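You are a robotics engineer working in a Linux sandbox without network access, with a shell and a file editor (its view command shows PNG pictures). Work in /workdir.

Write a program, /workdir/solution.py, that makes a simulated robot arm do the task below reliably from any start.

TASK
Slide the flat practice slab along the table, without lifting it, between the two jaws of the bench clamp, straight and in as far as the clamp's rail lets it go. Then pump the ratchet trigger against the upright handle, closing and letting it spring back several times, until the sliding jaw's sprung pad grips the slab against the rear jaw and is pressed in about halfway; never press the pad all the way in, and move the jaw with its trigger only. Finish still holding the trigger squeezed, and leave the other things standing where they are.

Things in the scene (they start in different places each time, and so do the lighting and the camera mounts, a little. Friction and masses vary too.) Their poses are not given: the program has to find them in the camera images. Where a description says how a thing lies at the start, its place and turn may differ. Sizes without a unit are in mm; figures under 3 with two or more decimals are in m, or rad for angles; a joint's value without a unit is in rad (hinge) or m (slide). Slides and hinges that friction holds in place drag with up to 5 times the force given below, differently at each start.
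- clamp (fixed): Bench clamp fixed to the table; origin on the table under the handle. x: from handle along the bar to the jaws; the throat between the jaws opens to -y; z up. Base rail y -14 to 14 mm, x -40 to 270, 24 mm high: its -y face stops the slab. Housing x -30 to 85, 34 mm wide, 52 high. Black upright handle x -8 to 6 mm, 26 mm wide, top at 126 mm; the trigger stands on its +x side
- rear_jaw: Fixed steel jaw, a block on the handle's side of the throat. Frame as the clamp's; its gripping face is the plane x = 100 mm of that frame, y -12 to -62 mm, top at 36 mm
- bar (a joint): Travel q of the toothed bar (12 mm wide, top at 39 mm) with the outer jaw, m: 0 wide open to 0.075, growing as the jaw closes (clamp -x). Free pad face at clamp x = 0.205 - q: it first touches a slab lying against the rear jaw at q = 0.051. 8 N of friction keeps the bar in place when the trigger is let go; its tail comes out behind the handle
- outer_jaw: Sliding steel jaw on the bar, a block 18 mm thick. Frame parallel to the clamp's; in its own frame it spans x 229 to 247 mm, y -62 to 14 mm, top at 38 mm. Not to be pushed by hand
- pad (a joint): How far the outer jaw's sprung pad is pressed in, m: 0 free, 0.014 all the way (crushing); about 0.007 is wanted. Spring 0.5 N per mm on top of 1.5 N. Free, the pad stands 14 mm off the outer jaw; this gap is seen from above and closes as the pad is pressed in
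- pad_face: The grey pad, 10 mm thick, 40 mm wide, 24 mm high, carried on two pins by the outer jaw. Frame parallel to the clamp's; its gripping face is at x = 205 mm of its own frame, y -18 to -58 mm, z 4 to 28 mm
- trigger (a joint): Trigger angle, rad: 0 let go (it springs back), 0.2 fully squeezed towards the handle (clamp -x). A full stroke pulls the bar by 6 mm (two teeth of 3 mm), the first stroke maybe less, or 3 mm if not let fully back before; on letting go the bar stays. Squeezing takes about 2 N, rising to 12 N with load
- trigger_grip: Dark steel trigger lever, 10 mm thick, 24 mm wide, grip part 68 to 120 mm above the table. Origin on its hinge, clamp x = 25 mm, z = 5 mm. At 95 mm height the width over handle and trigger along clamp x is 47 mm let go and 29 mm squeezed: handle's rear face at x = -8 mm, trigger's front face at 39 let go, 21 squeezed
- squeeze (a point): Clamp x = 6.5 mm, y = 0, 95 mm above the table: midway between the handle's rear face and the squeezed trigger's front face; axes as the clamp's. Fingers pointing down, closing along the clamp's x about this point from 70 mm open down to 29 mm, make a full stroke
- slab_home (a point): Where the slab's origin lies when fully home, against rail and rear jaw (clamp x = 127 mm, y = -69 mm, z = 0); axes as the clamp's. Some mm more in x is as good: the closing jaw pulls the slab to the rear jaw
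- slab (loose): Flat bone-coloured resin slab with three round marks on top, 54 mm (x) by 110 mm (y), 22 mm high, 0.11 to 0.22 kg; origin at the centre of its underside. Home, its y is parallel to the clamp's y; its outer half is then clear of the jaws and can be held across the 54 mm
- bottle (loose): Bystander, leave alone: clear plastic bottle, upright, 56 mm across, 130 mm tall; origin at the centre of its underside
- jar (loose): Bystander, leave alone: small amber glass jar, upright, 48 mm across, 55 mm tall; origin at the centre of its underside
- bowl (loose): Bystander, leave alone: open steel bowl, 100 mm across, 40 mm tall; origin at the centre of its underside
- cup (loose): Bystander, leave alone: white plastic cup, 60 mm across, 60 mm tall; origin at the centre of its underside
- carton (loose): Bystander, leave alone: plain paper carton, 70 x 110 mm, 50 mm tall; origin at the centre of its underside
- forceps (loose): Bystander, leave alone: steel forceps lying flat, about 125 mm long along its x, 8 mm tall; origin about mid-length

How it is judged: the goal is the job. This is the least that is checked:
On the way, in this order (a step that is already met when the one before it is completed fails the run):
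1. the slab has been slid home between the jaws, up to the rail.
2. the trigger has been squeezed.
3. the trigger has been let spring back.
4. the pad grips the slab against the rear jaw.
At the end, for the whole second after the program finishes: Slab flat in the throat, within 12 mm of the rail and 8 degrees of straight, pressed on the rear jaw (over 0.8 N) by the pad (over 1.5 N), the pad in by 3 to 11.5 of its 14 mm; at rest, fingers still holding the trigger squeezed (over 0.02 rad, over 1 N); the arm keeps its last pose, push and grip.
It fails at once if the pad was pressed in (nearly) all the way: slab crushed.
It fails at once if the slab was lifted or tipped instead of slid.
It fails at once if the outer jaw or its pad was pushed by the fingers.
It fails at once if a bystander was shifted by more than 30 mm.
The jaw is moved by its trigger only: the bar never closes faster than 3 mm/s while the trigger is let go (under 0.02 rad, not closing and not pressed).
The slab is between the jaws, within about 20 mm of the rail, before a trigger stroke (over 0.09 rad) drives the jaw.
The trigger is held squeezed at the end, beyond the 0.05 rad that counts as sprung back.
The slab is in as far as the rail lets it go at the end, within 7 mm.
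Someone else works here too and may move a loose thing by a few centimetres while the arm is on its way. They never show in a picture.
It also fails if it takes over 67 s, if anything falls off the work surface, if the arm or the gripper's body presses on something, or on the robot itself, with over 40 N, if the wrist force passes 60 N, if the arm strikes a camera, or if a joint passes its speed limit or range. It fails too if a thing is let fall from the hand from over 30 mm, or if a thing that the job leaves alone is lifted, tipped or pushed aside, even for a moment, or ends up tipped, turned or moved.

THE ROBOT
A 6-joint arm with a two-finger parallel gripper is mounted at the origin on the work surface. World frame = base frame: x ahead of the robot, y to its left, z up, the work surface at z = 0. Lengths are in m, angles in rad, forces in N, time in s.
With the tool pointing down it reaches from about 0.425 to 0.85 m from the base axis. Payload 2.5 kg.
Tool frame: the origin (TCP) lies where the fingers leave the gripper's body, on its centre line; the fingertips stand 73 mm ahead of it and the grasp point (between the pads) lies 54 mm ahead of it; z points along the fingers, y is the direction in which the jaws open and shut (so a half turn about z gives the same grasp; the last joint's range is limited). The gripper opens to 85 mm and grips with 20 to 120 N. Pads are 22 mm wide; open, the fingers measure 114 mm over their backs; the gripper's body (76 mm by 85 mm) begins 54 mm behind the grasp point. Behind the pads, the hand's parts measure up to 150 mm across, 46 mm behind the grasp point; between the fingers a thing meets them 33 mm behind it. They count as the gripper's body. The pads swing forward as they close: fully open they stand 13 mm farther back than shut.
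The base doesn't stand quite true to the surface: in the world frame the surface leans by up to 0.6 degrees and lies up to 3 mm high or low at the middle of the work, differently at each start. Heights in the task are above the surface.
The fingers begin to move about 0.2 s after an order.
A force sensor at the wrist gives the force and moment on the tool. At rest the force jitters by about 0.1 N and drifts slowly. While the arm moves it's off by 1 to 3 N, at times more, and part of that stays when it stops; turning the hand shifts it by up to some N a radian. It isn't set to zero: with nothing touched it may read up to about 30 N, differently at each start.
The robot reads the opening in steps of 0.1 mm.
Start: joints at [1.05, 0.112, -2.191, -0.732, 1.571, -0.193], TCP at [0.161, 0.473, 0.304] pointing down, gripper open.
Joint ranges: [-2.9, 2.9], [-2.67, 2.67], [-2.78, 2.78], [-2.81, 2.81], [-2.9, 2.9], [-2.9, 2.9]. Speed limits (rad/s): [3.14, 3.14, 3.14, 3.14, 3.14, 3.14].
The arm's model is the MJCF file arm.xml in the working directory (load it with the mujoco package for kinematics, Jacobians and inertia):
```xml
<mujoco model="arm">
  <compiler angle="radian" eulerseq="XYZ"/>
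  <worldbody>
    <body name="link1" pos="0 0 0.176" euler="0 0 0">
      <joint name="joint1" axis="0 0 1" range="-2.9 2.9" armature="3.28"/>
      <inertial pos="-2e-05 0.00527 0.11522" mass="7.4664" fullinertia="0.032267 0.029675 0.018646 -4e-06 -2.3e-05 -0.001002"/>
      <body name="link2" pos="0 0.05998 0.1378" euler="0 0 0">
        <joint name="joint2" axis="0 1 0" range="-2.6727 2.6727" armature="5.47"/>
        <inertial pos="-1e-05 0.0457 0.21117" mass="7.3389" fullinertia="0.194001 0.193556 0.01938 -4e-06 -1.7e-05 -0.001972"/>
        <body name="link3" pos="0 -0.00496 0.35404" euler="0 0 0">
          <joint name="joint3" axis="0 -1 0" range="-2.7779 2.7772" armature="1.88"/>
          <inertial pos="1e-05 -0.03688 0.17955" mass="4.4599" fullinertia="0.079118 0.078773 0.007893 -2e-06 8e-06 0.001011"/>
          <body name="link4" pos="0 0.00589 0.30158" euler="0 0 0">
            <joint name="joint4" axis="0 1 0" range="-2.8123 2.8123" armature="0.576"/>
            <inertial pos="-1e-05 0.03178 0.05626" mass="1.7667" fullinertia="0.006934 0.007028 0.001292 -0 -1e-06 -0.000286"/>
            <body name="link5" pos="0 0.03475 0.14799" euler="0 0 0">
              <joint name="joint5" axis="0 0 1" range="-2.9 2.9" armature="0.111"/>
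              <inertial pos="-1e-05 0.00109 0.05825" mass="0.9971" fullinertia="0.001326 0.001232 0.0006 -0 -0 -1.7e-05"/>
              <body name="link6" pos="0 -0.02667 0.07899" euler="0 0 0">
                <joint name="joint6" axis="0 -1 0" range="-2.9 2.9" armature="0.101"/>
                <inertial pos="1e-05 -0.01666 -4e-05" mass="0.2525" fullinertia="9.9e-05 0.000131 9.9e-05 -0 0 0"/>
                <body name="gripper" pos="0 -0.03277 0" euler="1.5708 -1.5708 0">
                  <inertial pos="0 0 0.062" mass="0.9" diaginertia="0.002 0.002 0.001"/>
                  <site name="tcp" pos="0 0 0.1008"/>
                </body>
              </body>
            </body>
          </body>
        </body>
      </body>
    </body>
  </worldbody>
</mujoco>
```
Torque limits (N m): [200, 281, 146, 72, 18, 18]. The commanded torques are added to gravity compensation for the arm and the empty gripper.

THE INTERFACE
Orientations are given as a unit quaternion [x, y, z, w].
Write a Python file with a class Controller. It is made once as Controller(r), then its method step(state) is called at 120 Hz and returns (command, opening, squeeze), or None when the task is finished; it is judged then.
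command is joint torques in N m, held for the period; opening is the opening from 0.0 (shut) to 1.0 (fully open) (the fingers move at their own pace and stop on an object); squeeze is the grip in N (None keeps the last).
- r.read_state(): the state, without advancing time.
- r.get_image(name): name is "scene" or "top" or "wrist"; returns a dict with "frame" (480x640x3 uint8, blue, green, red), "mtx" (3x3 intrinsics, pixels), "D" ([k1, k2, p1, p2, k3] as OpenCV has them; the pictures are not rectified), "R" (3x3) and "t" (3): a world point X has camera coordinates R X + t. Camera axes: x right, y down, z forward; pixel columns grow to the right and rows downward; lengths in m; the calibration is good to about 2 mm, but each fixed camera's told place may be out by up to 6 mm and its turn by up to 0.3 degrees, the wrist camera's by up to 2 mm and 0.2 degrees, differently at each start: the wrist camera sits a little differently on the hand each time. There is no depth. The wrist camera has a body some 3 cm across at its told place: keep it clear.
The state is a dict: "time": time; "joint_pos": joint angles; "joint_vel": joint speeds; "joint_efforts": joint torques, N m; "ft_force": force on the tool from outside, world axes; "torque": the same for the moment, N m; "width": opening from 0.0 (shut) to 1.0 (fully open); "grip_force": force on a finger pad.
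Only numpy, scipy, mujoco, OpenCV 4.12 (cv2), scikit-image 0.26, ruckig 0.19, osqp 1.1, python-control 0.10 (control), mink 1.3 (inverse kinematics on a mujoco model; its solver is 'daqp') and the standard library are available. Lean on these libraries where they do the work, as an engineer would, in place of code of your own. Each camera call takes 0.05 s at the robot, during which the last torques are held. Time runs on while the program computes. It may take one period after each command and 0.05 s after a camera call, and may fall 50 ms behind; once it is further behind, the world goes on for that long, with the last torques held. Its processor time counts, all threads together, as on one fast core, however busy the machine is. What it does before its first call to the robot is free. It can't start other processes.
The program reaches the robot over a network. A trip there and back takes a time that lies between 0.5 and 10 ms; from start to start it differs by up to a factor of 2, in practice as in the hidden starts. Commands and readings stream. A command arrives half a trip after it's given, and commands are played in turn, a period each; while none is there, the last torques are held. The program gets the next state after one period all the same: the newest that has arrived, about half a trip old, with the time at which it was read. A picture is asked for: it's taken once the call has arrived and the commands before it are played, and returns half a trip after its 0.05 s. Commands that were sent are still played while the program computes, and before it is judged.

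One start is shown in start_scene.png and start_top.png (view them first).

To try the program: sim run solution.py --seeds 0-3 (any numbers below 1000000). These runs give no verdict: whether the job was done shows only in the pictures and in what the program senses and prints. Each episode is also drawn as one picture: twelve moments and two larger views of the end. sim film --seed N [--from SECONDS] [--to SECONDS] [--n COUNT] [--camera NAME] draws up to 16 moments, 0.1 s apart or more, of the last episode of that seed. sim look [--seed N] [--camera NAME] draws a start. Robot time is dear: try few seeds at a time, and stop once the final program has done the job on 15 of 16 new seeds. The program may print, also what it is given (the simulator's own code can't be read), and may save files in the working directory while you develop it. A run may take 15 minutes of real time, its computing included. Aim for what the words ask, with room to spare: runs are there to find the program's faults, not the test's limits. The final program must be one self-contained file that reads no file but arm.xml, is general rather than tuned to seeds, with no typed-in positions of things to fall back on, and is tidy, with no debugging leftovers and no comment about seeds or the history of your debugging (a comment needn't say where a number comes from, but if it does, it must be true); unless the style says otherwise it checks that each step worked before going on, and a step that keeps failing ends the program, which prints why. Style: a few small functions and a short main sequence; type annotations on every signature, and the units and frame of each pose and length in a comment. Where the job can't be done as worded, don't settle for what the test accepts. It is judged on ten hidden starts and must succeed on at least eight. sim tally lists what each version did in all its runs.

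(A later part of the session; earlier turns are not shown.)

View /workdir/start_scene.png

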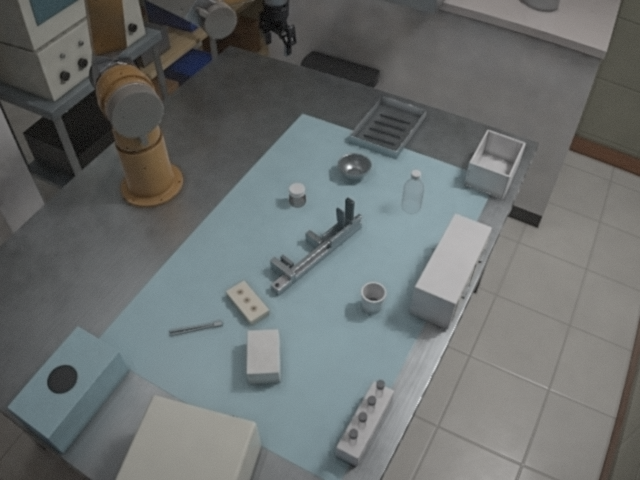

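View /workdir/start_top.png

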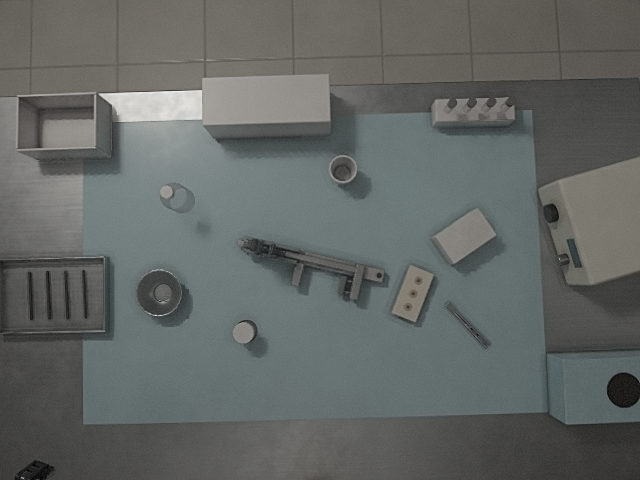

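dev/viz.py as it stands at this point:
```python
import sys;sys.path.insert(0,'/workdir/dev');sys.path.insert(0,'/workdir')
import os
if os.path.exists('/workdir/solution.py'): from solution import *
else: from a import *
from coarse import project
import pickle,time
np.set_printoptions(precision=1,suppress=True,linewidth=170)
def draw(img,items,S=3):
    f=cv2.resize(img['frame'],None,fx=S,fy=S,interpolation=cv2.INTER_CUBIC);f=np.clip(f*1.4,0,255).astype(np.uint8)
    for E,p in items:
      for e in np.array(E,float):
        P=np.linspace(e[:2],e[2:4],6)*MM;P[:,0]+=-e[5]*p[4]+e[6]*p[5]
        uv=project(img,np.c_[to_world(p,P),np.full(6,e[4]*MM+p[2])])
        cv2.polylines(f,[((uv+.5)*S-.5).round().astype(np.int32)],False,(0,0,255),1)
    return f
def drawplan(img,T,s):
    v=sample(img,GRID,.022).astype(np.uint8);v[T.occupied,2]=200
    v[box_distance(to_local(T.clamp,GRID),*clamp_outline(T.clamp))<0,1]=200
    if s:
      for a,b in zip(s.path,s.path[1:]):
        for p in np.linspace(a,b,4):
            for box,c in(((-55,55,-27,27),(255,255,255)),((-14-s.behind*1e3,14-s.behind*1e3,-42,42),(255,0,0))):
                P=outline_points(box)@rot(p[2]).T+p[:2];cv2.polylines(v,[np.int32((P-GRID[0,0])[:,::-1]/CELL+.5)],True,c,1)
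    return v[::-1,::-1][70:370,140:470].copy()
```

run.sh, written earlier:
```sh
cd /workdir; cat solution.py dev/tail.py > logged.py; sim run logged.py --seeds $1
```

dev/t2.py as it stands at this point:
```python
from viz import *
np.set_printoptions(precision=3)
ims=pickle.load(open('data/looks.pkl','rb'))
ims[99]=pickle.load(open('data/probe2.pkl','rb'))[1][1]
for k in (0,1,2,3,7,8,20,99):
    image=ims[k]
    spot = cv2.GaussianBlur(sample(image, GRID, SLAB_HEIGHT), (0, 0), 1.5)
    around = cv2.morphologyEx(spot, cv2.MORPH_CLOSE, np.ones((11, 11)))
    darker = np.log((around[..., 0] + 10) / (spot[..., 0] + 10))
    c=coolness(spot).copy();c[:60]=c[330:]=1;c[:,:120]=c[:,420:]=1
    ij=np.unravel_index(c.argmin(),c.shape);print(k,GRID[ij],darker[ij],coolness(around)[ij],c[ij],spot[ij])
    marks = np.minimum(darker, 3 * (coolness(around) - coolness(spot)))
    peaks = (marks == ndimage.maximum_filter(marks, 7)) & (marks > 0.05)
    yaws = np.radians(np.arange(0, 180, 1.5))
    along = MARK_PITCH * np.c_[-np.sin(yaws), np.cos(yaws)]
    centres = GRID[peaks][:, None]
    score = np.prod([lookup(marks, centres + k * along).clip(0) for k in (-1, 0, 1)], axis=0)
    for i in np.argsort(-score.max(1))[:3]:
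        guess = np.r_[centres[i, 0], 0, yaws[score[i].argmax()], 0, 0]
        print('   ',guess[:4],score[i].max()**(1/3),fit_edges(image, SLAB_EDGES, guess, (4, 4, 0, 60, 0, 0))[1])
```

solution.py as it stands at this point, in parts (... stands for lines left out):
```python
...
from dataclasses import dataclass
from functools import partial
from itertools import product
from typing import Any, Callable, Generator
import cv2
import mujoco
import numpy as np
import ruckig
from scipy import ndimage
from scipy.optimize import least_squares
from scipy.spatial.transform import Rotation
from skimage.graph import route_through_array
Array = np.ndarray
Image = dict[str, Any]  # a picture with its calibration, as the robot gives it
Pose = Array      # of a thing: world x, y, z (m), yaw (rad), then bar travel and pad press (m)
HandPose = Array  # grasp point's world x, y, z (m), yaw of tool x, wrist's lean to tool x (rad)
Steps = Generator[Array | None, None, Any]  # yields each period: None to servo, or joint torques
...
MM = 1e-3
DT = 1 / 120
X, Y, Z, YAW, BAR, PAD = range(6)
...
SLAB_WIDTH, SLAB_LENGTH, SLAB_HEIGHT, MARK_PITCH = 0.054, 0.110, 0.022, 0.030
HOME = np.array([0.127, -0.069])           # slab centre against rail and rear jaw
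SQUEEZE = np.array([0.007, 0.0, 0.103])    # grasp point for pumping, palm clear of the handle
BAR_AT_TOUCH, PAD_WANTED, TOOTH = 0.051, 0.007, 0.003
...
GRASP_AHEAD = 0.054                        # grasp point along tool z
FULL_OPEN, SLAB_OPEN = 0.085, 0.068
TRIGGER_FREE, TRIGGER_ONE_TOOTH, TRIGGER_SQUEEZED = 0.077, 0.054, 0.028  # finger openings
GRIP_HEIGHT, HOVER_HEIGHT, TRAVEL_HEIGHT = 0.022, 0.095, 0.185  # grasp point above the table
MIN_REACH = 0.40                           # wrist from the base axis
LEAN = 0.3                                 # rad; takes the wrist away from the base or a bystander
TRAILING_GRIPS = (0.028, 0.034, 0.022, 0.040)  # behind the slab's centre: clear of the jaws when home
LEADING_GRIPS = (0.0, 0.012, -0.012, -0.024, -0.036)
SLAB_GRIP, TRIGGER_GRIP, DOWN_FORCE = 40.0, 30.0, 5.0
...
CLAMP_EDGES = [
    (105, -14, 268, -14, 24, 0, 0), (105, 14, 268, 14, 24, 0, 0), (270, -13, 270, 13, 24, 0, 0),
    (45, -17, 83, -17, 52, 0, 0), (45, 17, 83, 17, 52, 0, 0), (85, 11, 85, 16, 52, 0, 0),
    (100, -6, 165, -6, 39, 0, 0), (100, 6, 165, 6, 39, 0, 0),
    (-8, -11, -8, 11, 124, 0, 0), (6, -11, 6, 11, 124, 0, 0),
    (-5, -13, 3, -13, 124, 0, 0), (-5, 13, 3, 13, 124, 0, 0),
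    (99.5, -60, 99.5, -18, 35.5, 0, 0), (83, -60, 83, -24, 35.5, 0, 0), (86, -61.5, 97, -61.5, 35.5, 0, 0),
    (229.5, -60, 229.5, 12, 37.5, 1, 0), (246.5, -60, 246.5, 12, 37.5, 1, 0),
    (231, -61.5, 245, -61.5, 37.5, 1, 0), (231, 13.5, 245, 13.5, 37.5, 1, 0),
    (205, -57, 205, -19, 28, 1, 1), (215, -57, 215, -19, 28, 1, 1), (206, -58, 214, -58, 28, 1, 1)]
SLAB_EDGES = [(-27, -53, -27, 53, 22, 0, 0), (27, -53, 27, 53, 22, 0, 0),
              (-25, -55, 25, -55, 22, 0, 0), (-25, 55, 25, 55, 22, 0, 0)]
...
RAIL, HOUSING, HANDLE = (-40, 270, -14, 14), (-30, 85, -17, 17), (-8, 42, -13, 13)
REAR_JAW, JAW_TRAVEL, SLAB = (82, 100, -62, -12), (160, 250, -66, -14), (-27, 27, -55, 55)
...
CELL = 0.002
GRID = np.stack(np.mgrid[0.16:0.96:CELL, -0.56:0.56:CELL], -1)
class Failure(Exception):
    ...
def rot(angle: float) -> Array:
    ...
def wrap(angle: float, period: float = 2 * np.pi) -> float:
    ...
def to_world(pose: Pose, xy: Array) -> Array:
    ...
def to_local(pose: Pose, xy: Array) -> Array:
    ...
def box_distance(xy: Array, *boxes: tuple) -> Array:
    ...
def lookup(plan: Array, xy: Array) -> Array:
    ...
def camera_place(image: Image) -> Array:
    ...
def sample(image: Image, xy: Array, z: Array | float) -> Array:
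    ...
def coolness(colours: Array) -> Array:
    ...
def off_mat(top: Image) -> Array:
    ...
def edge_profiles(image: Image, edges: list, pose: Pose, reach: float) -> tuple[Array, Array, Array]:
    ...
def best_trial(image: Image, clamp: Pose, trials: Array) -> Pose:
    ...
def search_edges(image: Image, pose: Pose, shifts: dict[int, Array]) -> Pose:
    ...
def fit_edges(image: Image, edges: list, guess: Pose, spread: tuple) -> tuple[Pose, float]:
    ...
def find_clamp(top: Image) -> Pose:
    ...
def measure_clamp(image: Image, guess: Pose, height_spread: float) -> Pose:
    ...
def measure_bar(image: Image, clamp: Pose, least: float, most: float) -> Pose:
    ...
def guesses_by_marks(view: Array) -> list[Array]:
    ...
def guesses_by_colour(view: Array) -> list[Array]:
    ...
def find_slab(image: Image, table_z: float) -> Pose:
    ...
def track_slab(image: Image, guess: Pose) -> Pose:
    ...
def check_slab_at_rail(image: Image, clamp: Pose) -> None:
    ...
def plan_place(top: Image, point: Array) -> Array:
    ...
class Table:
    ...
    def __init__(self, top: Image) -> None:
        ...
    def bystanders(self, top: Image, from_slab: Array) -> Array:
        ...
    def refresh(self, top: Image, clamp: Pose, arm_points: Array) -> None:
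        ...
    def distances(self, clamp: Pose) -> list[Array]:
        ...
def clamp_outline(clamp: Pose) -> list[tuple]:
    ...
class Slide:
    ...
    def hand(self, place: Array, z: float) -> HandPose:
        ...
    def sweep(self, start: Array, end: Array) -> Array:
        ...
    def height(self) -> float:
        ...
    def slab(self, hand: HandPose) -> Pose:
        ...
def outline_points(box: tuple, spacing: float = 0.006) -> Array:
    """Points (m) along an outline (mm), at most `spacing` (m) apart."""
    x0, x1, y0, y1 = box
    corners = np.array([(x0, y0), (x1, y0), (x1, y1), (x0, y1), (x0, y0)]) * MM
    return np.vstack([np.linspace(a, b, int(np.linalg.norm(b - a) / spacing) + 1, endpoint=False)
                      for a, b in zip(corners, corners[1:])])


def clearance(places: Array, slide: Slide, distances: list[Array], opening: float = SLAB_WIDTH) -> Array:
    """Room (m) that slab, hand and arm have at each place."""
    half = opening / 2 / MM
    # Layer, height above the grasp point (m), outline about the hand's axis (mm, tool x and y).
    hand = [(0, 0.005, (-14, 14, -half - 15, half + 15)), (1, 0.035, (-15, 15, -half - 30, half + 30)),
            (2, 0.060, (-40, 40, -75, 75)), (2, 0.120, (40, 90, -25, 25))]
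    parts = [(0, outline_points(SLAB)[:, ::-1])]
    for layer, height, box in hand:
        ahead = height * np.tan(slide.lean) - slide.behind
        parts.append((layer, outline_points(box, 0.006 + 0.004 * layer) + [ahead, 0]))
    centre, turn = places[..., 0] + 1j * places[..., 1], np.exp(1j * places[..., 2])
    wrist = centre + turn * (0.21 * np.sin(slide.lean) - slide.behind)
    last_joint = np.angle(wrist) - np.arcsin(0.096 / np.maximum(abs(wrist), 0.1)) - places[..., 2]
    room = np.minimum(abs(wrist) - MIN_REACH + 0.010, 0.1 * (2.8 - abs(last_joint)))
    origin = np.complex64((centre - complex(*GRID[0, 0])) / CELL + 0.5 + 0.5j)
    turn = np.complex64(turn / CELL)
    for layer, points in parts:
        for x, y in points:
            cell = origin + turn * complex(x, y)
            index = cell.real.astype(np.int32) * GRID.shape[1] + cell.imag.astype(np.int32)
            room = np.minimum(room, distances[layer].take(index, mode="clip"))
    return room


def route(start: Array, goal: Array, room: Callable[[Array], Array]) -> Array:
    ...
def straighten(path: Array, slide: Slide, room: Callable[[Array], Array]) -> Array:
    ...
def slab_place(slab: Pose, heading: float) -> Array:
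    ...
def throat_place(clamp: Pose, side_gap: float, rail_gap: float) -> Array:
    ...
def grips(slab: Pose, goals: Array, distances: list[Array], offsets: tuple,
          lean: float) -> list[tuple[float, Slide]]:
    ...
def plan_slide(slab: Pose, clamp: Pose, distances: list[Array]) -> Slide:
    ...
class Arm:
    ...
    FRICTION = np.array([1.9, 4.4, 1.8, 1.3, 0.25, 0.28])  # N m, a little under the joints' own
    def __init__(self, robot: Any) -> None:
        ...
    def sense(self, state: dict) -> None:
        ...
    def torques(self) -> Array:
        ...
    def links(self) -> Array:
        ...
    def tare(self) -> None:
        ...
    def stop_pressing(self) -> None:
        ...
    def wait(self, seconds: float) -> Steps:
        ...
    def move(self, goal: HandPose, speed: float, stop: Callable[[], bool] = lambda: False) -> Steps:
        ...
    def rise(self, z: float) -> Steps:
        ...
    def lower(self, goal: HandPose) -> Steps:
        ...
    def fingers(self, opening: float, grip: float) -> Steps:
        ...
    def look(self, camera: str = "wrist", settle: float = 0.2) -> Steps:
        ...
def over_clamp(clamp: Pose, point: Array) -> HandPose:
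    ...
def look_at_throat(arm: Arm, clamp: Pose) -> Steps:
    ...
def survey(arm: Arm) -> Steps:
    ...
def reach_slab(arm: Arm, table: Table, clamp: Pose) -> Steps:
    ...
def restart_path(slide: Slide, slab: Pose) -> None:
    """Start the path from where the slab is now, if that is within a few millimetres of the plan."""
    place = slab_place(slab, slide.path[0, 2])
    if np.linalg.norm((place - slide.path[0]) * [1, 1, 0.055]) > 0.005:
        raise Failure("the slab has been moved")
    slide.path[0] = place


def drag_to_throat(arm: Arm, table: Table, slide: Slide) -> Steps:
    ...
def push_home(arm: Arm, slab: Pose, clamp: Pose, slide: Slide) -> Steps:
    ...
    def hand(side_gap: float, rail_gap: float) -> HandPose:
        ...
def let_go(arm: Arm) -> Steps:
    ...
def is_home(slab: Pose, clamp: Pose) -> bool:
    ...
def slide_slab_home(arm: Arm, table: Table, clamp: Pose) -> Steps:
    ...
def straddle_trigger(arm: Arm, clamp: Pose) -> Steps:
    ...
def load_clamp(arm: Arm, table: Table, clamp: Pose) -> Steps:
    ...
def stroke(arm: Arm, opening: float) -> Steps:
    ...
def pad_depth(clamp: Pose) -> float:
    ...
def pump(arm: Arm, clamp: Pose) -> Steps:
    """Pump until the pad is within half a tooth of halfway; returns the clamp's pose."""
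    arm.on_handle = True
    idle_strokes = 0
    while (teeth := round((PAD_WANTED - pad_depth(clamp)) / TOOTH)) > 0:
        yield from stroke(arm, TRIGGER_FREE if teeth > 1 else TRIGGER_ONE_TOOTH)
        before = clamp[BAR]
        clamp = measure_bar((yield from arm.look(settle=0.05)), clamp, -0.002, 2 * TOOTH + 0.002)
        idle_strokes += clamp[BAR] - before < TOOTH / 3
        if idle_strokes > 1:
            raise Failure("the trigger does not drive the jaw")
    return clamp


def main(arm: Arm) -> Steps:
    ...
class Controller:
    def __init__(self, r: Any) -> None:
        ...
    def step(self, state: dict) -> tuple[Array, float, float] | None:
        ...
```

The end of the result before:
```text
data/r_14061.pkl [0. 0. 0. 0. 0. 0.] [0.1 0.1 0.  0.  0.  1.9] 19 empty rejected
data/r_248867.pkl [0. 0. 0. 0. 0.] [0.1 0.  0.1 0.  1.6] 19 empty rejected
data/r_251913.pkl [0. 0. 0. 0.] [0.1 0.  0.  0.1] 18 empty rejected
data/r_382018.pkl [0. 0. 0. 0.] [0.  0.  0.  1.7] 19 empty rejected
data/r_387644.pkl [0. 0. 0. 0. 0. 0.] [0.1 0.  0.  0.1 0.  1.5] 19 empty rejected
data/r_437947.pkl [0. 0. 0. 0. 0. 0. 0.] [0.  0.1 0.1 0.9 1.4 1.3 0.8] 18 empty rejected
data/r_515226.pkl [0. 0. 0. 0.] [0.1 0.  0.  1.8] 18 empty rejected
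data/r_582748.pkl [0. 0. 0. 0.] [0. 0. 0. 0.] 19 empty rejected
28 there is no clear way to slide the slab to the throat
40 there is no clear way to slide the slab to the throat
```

```bash
cd /workdir; python - <<'E'
s=open('solution.py').read()
a='''            raise Failure("the trigger does not drive the jaw")
'''
assert a in s
s=s.replace(a,a+'''    if pad_depth(clamp) > PAD_WANTED + TOOTH:
        raise Failure("the pad went in too far")
''')
open('solution.py','w').write(s)
import pickle,glob,numpy as np
print(np.max([abs(pickle.load(open(f,'rb'))[0][:,18:24]).max(0) for f in glob.glob('data/r_*')],0))
E
sim run solution.py --seeds 1000-1003; sim tally | tail -2
cat > dev/ends.py <<'E'
import cv2,sys,glob,os,numpy as np
o=[cv2.imread(max(glob.glob(f'pics/film_*_{s}.png'),key=os.path.getmtime))[675:] for s in range(int(sys.argv[1]),int(sys.argv[2])+1)]
o=[np.hstack([cv2.resize(i[205:355,230:600],None,fx=2,fy=2,interpolation=cv2.INTER_CUBIC),i[70:370,670:1130]]) for i in o]
cv2.imwrite('m1.png',np.vstack(o))
E
python dev/ends.py 1000 1003
```

View /workdir/m1.png

```text
[1.05057129 1.17671573 2.63070638 2.22268363 1.82631778 2.67357254]
seed 1000: ran (27.37 s, 0.62 s of it while the program computed)
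  peaks (forces smoothed over 0.04 s; joint_speed as a share of its limit): {'wrist_N': 31.32, 'joint_speed': 0.45}; upsets: ['slab was moved 30 mm at 1.2 s']
  printed:
    Done: the pad is in by 7.7 mm and the trigger is held.
seed 1001: ran (29.69 s, 0.57 s of it while the program computed)
  peaks (forces smoothed over 0.04 s; joint_speed as a share of its limit): {'wrist_N': 33.22, 'joint_speed': 0.56}; upsets: ['slab was moved 31 mm at 1.8 s']
  printed:
    Done: the pad is in by 5.8 mm and the trigger is held.
seed 1002: ran (26.36 s, 0.56 s of it while the program computed)
  peaks (forces smoothed over 0.04 s; joint_speed as a share of its limit): {'wrist_N': 32.02, 'joint_speed': 0.45}
  printed:
    Done: the pad is in by 5.7 mm and the trigger is held.
seed 1003: ran (25.79 s, 0.58 s of it while the program computed)
  peaks (forces smoothed over 0.04 s; joint_speed as a share of its limit): {'wrist_N': 37.22, 'joint_speed': 0.57}; upsets: ['slab was moved 34 mm at 1.2 s']
  printed:
    Done: the pad is in by 6.3 mm and the trigger is held.
seed 1000 drawn, picture: /workdir/pics/film_18_1000.png
seed 1001 drawn, picture: /workdir/pics/film_18_1001.png
seed 1002 drawn, picture: /workdir/pics/film_18_1002.png
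seed 1003 drawn, picture: /workdir/pics/film_18_1003.png
4 run
version 7, logged.py: 2 runs, on seeds 1,8; peak wrist force 36 N, highest fall 0 mm, largest shift of a thing to be left alone 0 mm
version 8, solution.py as it stands: 4 runs, on seeds 1000-1003; peak wrist force 37 N, highest fall 0 mm, largest shift of a thing to be left alone 0 mm
```

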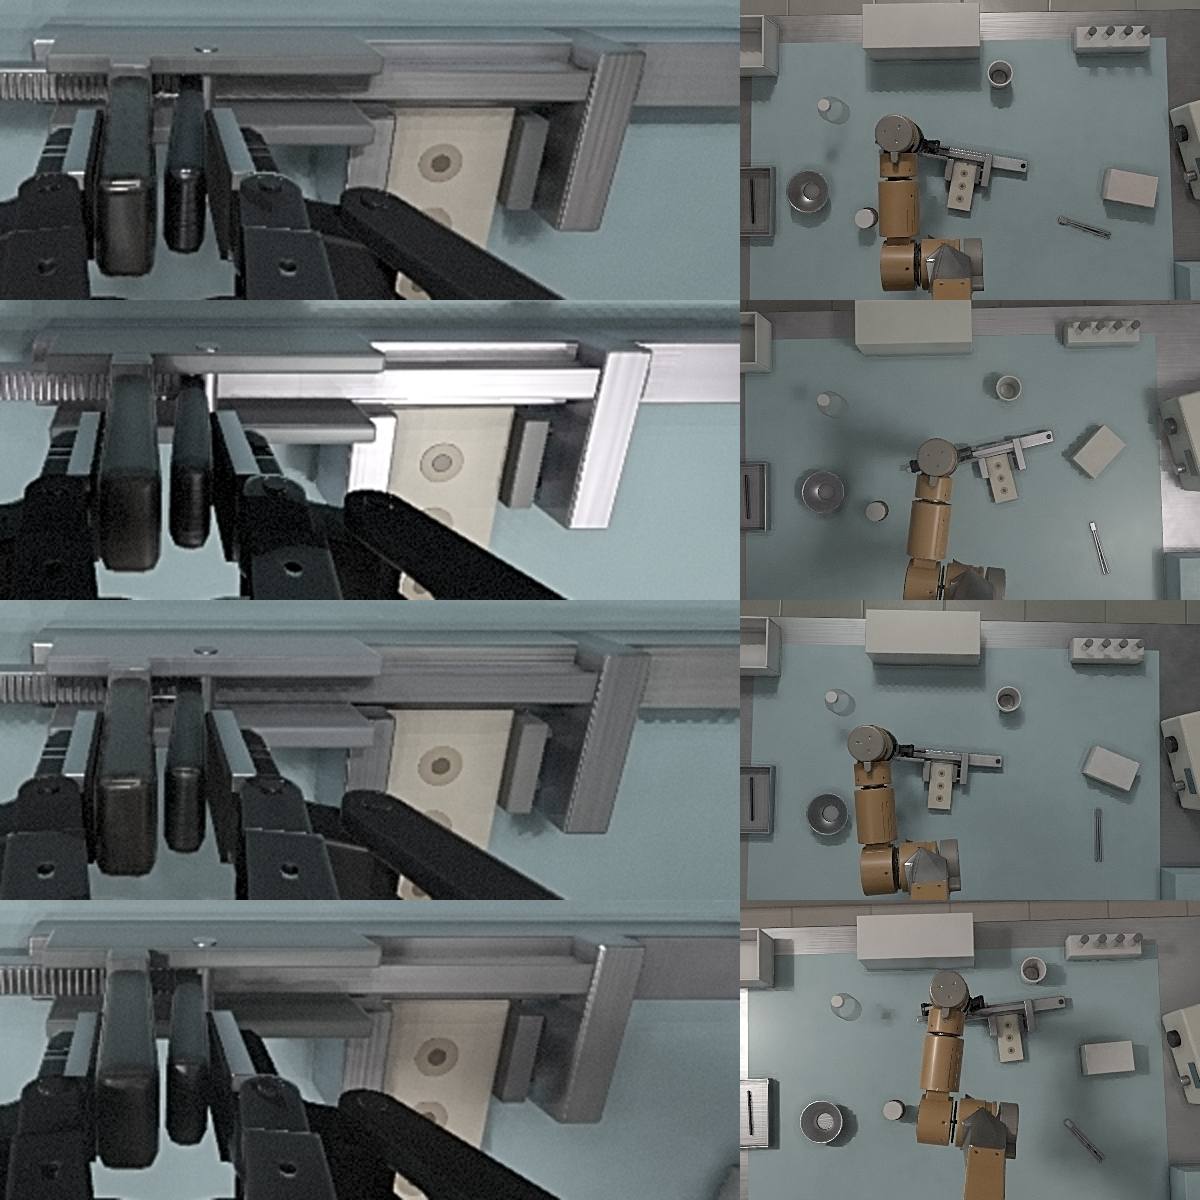

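```bash
cd /workdir; sim run solution.py --seeds 1004-1009 | grep -v drawn; sim tally | tail -1; python dev/ends.py 1004 1009
```

View /workdir/m1.png

```text
seed 1004: ran (28.91 s, 0.71 s of it while the program computed)
  peaks (forces smoothed over 0.04 s; joint_speed as a share of its limit): {'wrist_N': 33.61, 'joint_speed': 0.45}; upsets: ['slab was moved 32 mm at 1.6 s']
  printed:
    Done: the pad is in by 10.0 mm and the trigger is held.
seed 1005: ran (27.01 s, 0.72 s of it while the program computed)
  peaks (forces smoothed over 0.04 s; joint_speed as a share of its limit): {'wrist_N': 35.46, 'joint_speed': 0.45}
  printed:
    Done: the pad is in by 6.0 mm and the trigger is held.
seed 1006: ran (25.39 s, 0.58 s of it while the program computed)
  peaks (forces smoothed over 0.04 s; joint_speed as a share of its limit): {'wrist_N': 31.71, 'joint_speed': 0.45}; upsets: ['slab was moved 27 mm at 1.6 s']
  printed:
    Done: the pad is in by 6.1 mm and the trigger is held.
seed 1007: ran (7.4 s, 0.82 s of it while the program computed)
  peaks (forces smoothed over 0.04 s; joint_speed as a share of its limit): {'wrist_N': 2.12, 'joint_speed': 0.46}; upsets: ['slab was moved 19 mm at 1.4 s']
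  printed:
    Trying again: there is no clear way to slide the slab to the throat.
    Trying again: there is no clear way to slide the slab to the throat.
    Trying again: there is no clear way to slide the slab to the throat.
    Stopped: there is no clear way to slide the slab to the throat.
seed 1008: ran (28.82 s, 0.59 s of it while the program computed)
  peaks (forces smoothed over 0.04 s; joint_speed as a share of its limit): {'wrist_N': 36.31, 'joint_speed': 0.53}; upsets: ['slab was moved 19 mm at 1.4 s']
  printed:
    Done: the pad is in by 7.4 mm and the trigger is held.
seed 1009: ran (28.0 s, 0.47 s of it while the program computed)
  peaks (forces smoothed over 0.04 s; joint_speed as a share of its limit): {'wrist_N': 32.27, 'joint_speed': 0.45}; upsets: ['slab was moved 32 mm at 1.2 s']
  printed:
    Done: the pad is in by 6.6 mm and the trigger is held.
6 run
version 8, solution.py as it stands: 10 runs, on seeds 1000-1009; peak wrist force 37 N, highest fall 0 mm, largest shift of a thing to be left alone 0 mm
```

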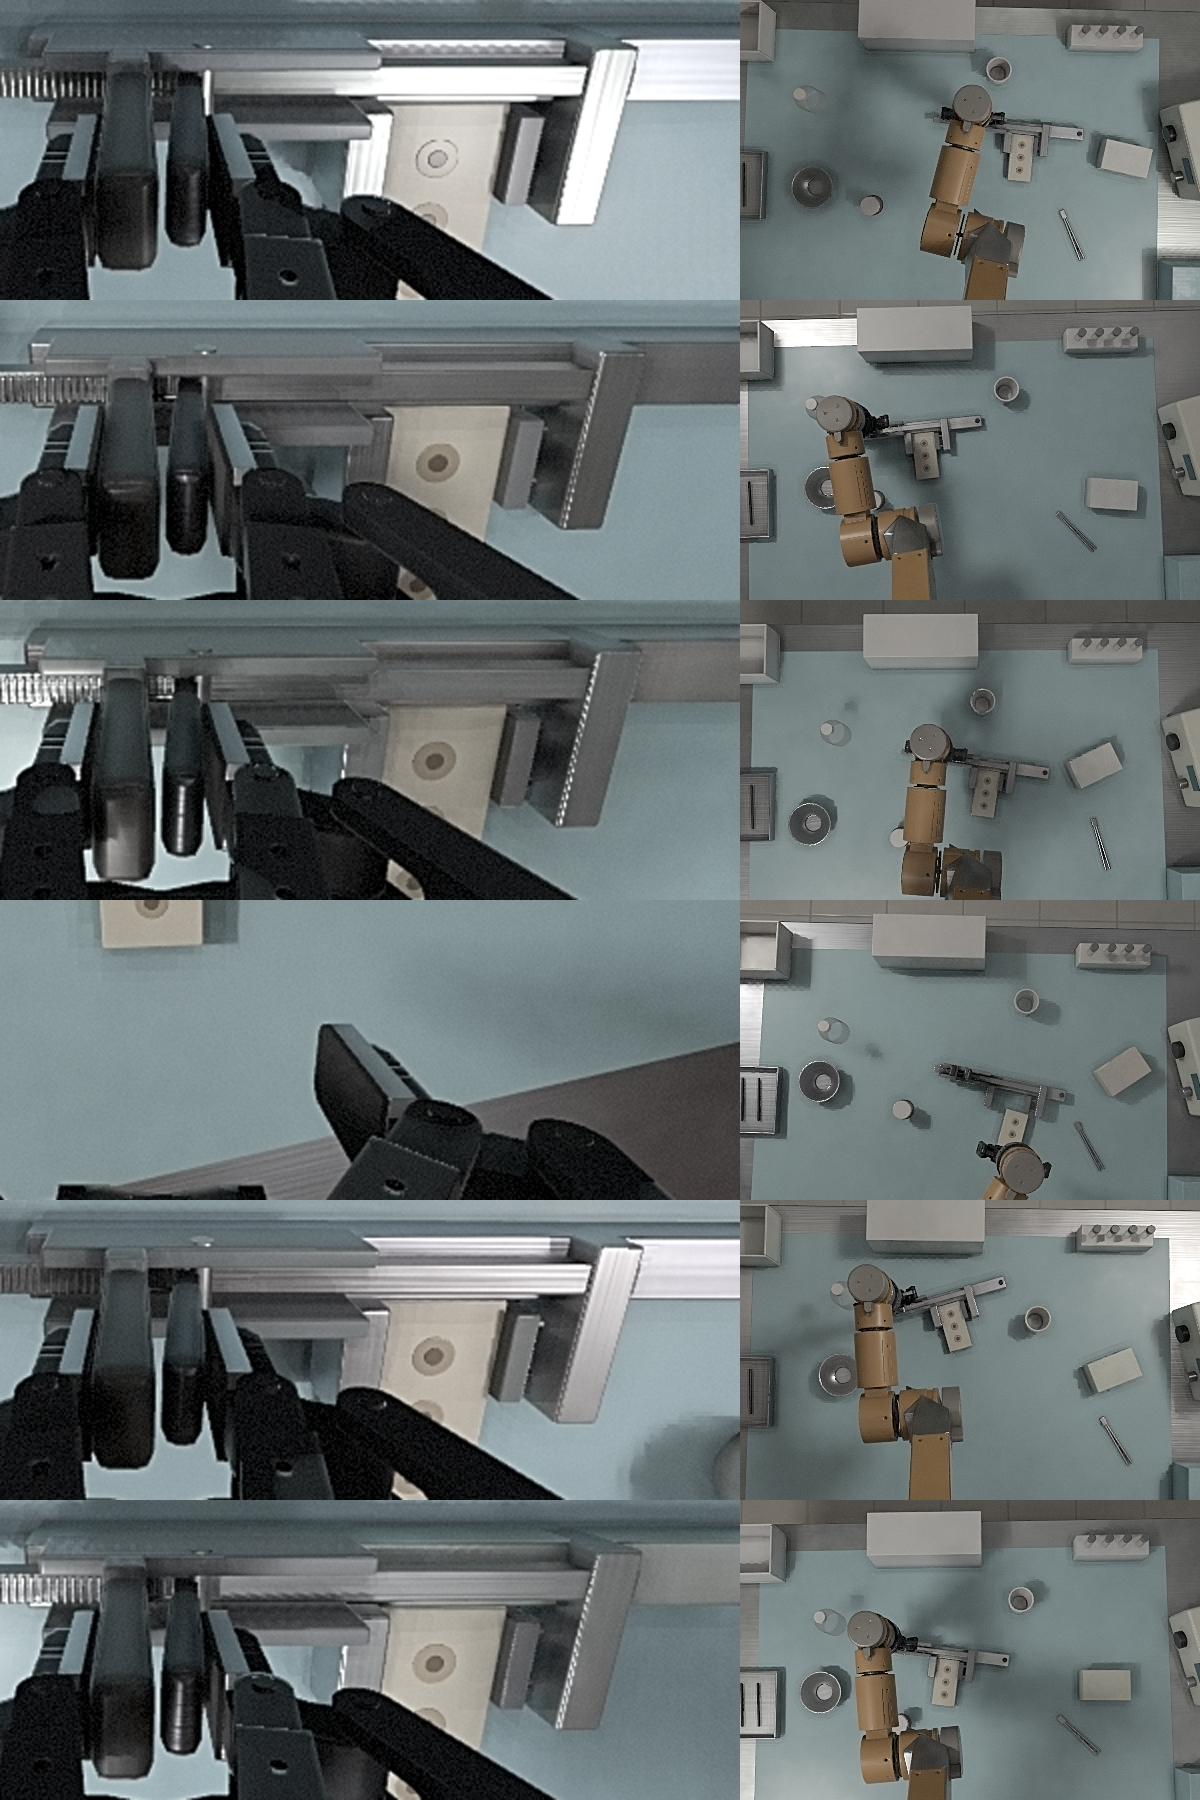

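```bash
cd /workdir; python - <<'E'
s=open('solution.py').read()
def F(a,b,new):
    global s
    i=s.index(a);j=s.index(b,i);s=s[:i]+new+s[j:]
F("def clearance","def route",'''def least_distance(distance: Array, places: Array, points: Array) -> Array:
    """The least of a plan view's distances (m) under points (m; x ahead) carried to each place."""
    origin = np.complex64(((places[..., :2] - GRID[0, 0]) / CELL + 0.5) @ [1, 1j])
    turn = np.complex64(np.exp(1j * places[..., 2]) / CELL)
    least = np.inf
    for point in points:
        cell = origin + turn * complex(*point)
        index = cell.real.astype(np.int32) * GRID.shape[1] + cell.imag.astype(np.int32)
        least = np.minimum(least, distance.take(index, mode="clip"))
    return least


def clearance(places: Array, slide: Slide, distances: list[Array], opening: float = SLAB_WIDTH) -> Array:
    """Room (m) that slab, hand and arm have at each place, the fingers `opening` (m) apart."""
    # The slab may start out touching something, as long as it moves away from it.
    gone = np.linalg.norm((places - slide.path[0]) * [1, 1, SLAB_LENGTH / 2], axis=-1)
    grace = np.maximum(0.007 - 0.35 * gone, 0)
    rooms = [least_distance(distances[0], places, outline_points(SLAB)[:, ::-1]) + grace]

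    half = opening / 2 / MM
    # Layer, height above the grasp point (m), outline about the hand's axis (mm, tool x and y).
    hand = [(0, 0.005, (-14, 14, -half - 15, half + 15)), (1, 0.035, (-15, 15, -half - 30, half + 30)),
            (2, 0.060, (-40, 40, -75, 75)), (2, 0.120, (40, 90, -25, 25))]
    for layer, height, box in hand:
        points = outline_points(box, 0.006 + 0.004 * layer) + [height * np.tan(slide.lean) - slide.behind, 0]
        rooms.append(least_distance(distances[layer], places, points))

    # The wrist is 0.21 m from the grasp point and 0.096 m to one side of the arm's plane.
    wrist = places[..., :2] @ [1, 1j] + np.exp(1j * places[..., 2]) * (0.21 * np.sin(slide.lean) - slide.behind)
    last_joint = np.angle(wrist) - np.arcsin(0.096 / np.maximum(abs(wrist), 0.1)) - places[..., 2]
    return np.min(rooms + [abs(wrist) - MIN_REACH + 0.010, 0.1 * (2.8 - abs(last_joint))], axis=0)


''')
s=s.replace("[1, 1, 0.055]","[1, 1, SLAB_LENGTH / 2]")
open('solution.py','w').write(s)
E
cat > dev/t7.py <<'E'
from viz import *
rng=np.random.default_rng(0);n=f=0;worst=[]
for k,img in pickle.load(open('data/looks.pkl','rb')).items():
    if k in(28,40):continue
    T=Table(img);D=T.distances(T.clamp);P=outline_points(SLAB,.002)[:,::-1]
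    c=[]
    for _ in range(60):
        sl=T.slab.copy();sl[:2]+=rot(rng.uniform(0,7))[:,0]*rng.uniform(.015,.035);sl[3]+=rng.uniform(-.2,.2)
        r=least_distance(D[0],slab_place(sl,0)[None],P)[0]
        if r>0.0002:c.append((r,sl))
    r,sl=min(c,key=lambda x:x[0])
    if r>.006:continue
    n+=1;t=time.process_time()
    try:s=plan_slide(sl,T.clamp,D);print(k,f'start {r*1e3:.1f} true min {least_distance(D[0],s.sweep(s.path[:-1],s.path[1:]),P).min()*1e3:.1f}',s.behind,len(s.path),f'{time.process_time()-t:.1f}s')
    except Failure:f+=1;print(k,'none',r)
print(n,f)
E
python dev/t7.py; sh dev/run.sh 1004,1007 | grep -v _slab
```

```text
1 none 0.0020000000949949026
4 start 3.6 true min 3.6 0.04 10 0.4s
6 none 0.000544539733565691
8 start 4.8 true min 4.2 0.028 3 0.3s
11 start 0.6 true min 0.6 0.028 2 0.2s
16 start 2.0 true min 2.0 0.028 2 0.4s
19 start 2.0 true min 2.0 0.028 4 0.2s
25 start 2.8 true min 2.8 0.028 3 0.4s
32 start 2.0 true min 2.0 -0.012 2 0.2s
39 none 0.0040543108482103685
41 start 2.0 true min 2.0 0.028 2 0.3s
44 start 2.0 true min 2.0 0.028 2 0.3s
47 start 1.6 true min 1.6 0.028 4 0.2s
48 start 2.0 true min 2.0 0.028 2 0.2s
52 start 4.4 true min 4.4 0.04 3 0.2s
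seed 1004: ran (28.91 s, 0.73 s of it while the program computed)
  peaks (forces smoothed over 0.04 s; joint_speed as a share of its limit): {'wrist_N': 33.5, 'joint_speed': 0.45}; upsets: ['slab was moved 32 mm at 1.6 s']
  printed:
    0.0 measure_clamp [  657.3   -51.4    -0.  -1643.8    22.8     0. ] w 85.0
    2.5 measure_clamp [  656.6   -44.2    -2.4 -1638.1    21.2    -0. ] w 85.0
    3.7 plan 0.028 0.3 2
    16.2 measure_clamp [  656.9   -44.5    -2.5 -1639.7    21.4    -0. ] w 68.0
    19.1 measure_bar [  656.9   -44.5    -2.5 -1639.7    19.3    -0.2] w 85.0
    20.2 measure_bar [  656.7   -46.5    -2.5 -1639.7    28.8    -0.5] w 27.5
    21.6 measure_bar [  656.7   -46.5    -2.5 -1639.7    34.9    -0.4] w 27.4
    22.9 measure_bar [  656.7   -46.5    -2.5 -1639.7    40.9    -0.5] w 27.4
    24.3 measure_bar [  656.7   -46.5    -2.5 -1639.7    47.     -0.6] w 27.4
    25.6 measure_bar [  656.7   -46.5    -2.5 -1639.7    52.9     3. ] w 27.5
    27.0 measure_bar [  656.7   -46.5    -2.5 -1639.7    60.4    10.5] w 27.6
    Done: the pad is in by 10.0 mm and the trigger is held.
    data/r_663039.pkl
seed 1007: ran (27.98 s, 0.58 s of it while the program computed)
  peaks (forces smoothed over 0.04 s; joint_speed as a share of its limit): {'wrist_N': 31.11, 'joint_speed': 0.46}; upsets: ['slab was moved 19 mm at 1.4 s']
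  printed:
    0.0 measure_clamp [  572.9    13.2     0.  -1745.6    24.5     0. ] w 85.0
    2.3 measure_clamp [  578.4    16.3    -3.7 -1751.8    23.5     0. ] w 85.0
    3.2 plan 0.028 0.3 3
    15.5 measure_clamp [  578.1    16.1    -3.7 -1750.6    23.8     0. ] w 68.0
    18.4 measure_bar [  578.1    16.1    -3.7 -1750.6    23.1     1.4] w 85.0
    19.5 measure_bar [  577.9    14.8    -3.7 -1750.6    30.1     0.6] w 27.7
    20.8 measure_bar [  577.9    14.8    -3.7 -1750.6    36.      0.5] w 27.6
    22.2 measure_bar [  577.9    14.8    -3.7 -1750.6    42.      0.3] w 27.6
    23.6 measure_bar [  577.9    14.8    -3.7 -1750.6    47.9     0.1] w 27.5
    25.0 measure_bar [  577.9    14.8    -3.7 -1750.6    53.9     3.8] w 27.6
    26.0 measure_bar [  577.9    14.8    -3.7 -1750.6    56.9     6.9] w 27.6
    Done: the pad is in by 6.4 mm and the trigger is held.
    data/r_397193.pkl
seed 1004 drawn, picture: /workdir/pics/film_26_1004.png
seed 1007 drawn, picture: /workdir/pics/film_26_1007.png
2 run
Traceback (most recent call last):
  File "/workdir/dev/t7.py", line 14, in <module>
    try:s=plan_slide(sl,T.clamp,D);print(k,f'start {r*1e3:.1f} true min {least_distance(D[0],s.sweep(s.path[:-1],s.path[1:]),P).min()*1e3:.1f}',s.behind,len(s.path),f'{time.process_time()-t:.1f}s')
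                                                                         ~~~~~~~~~~~~~~~~~~~~~~~~~~~~~~~~~~~~~~~~~~~~~~~~~~~~~~~~~~^^
ValueError: zero-size array to reduction operation minimum which has no identity
```

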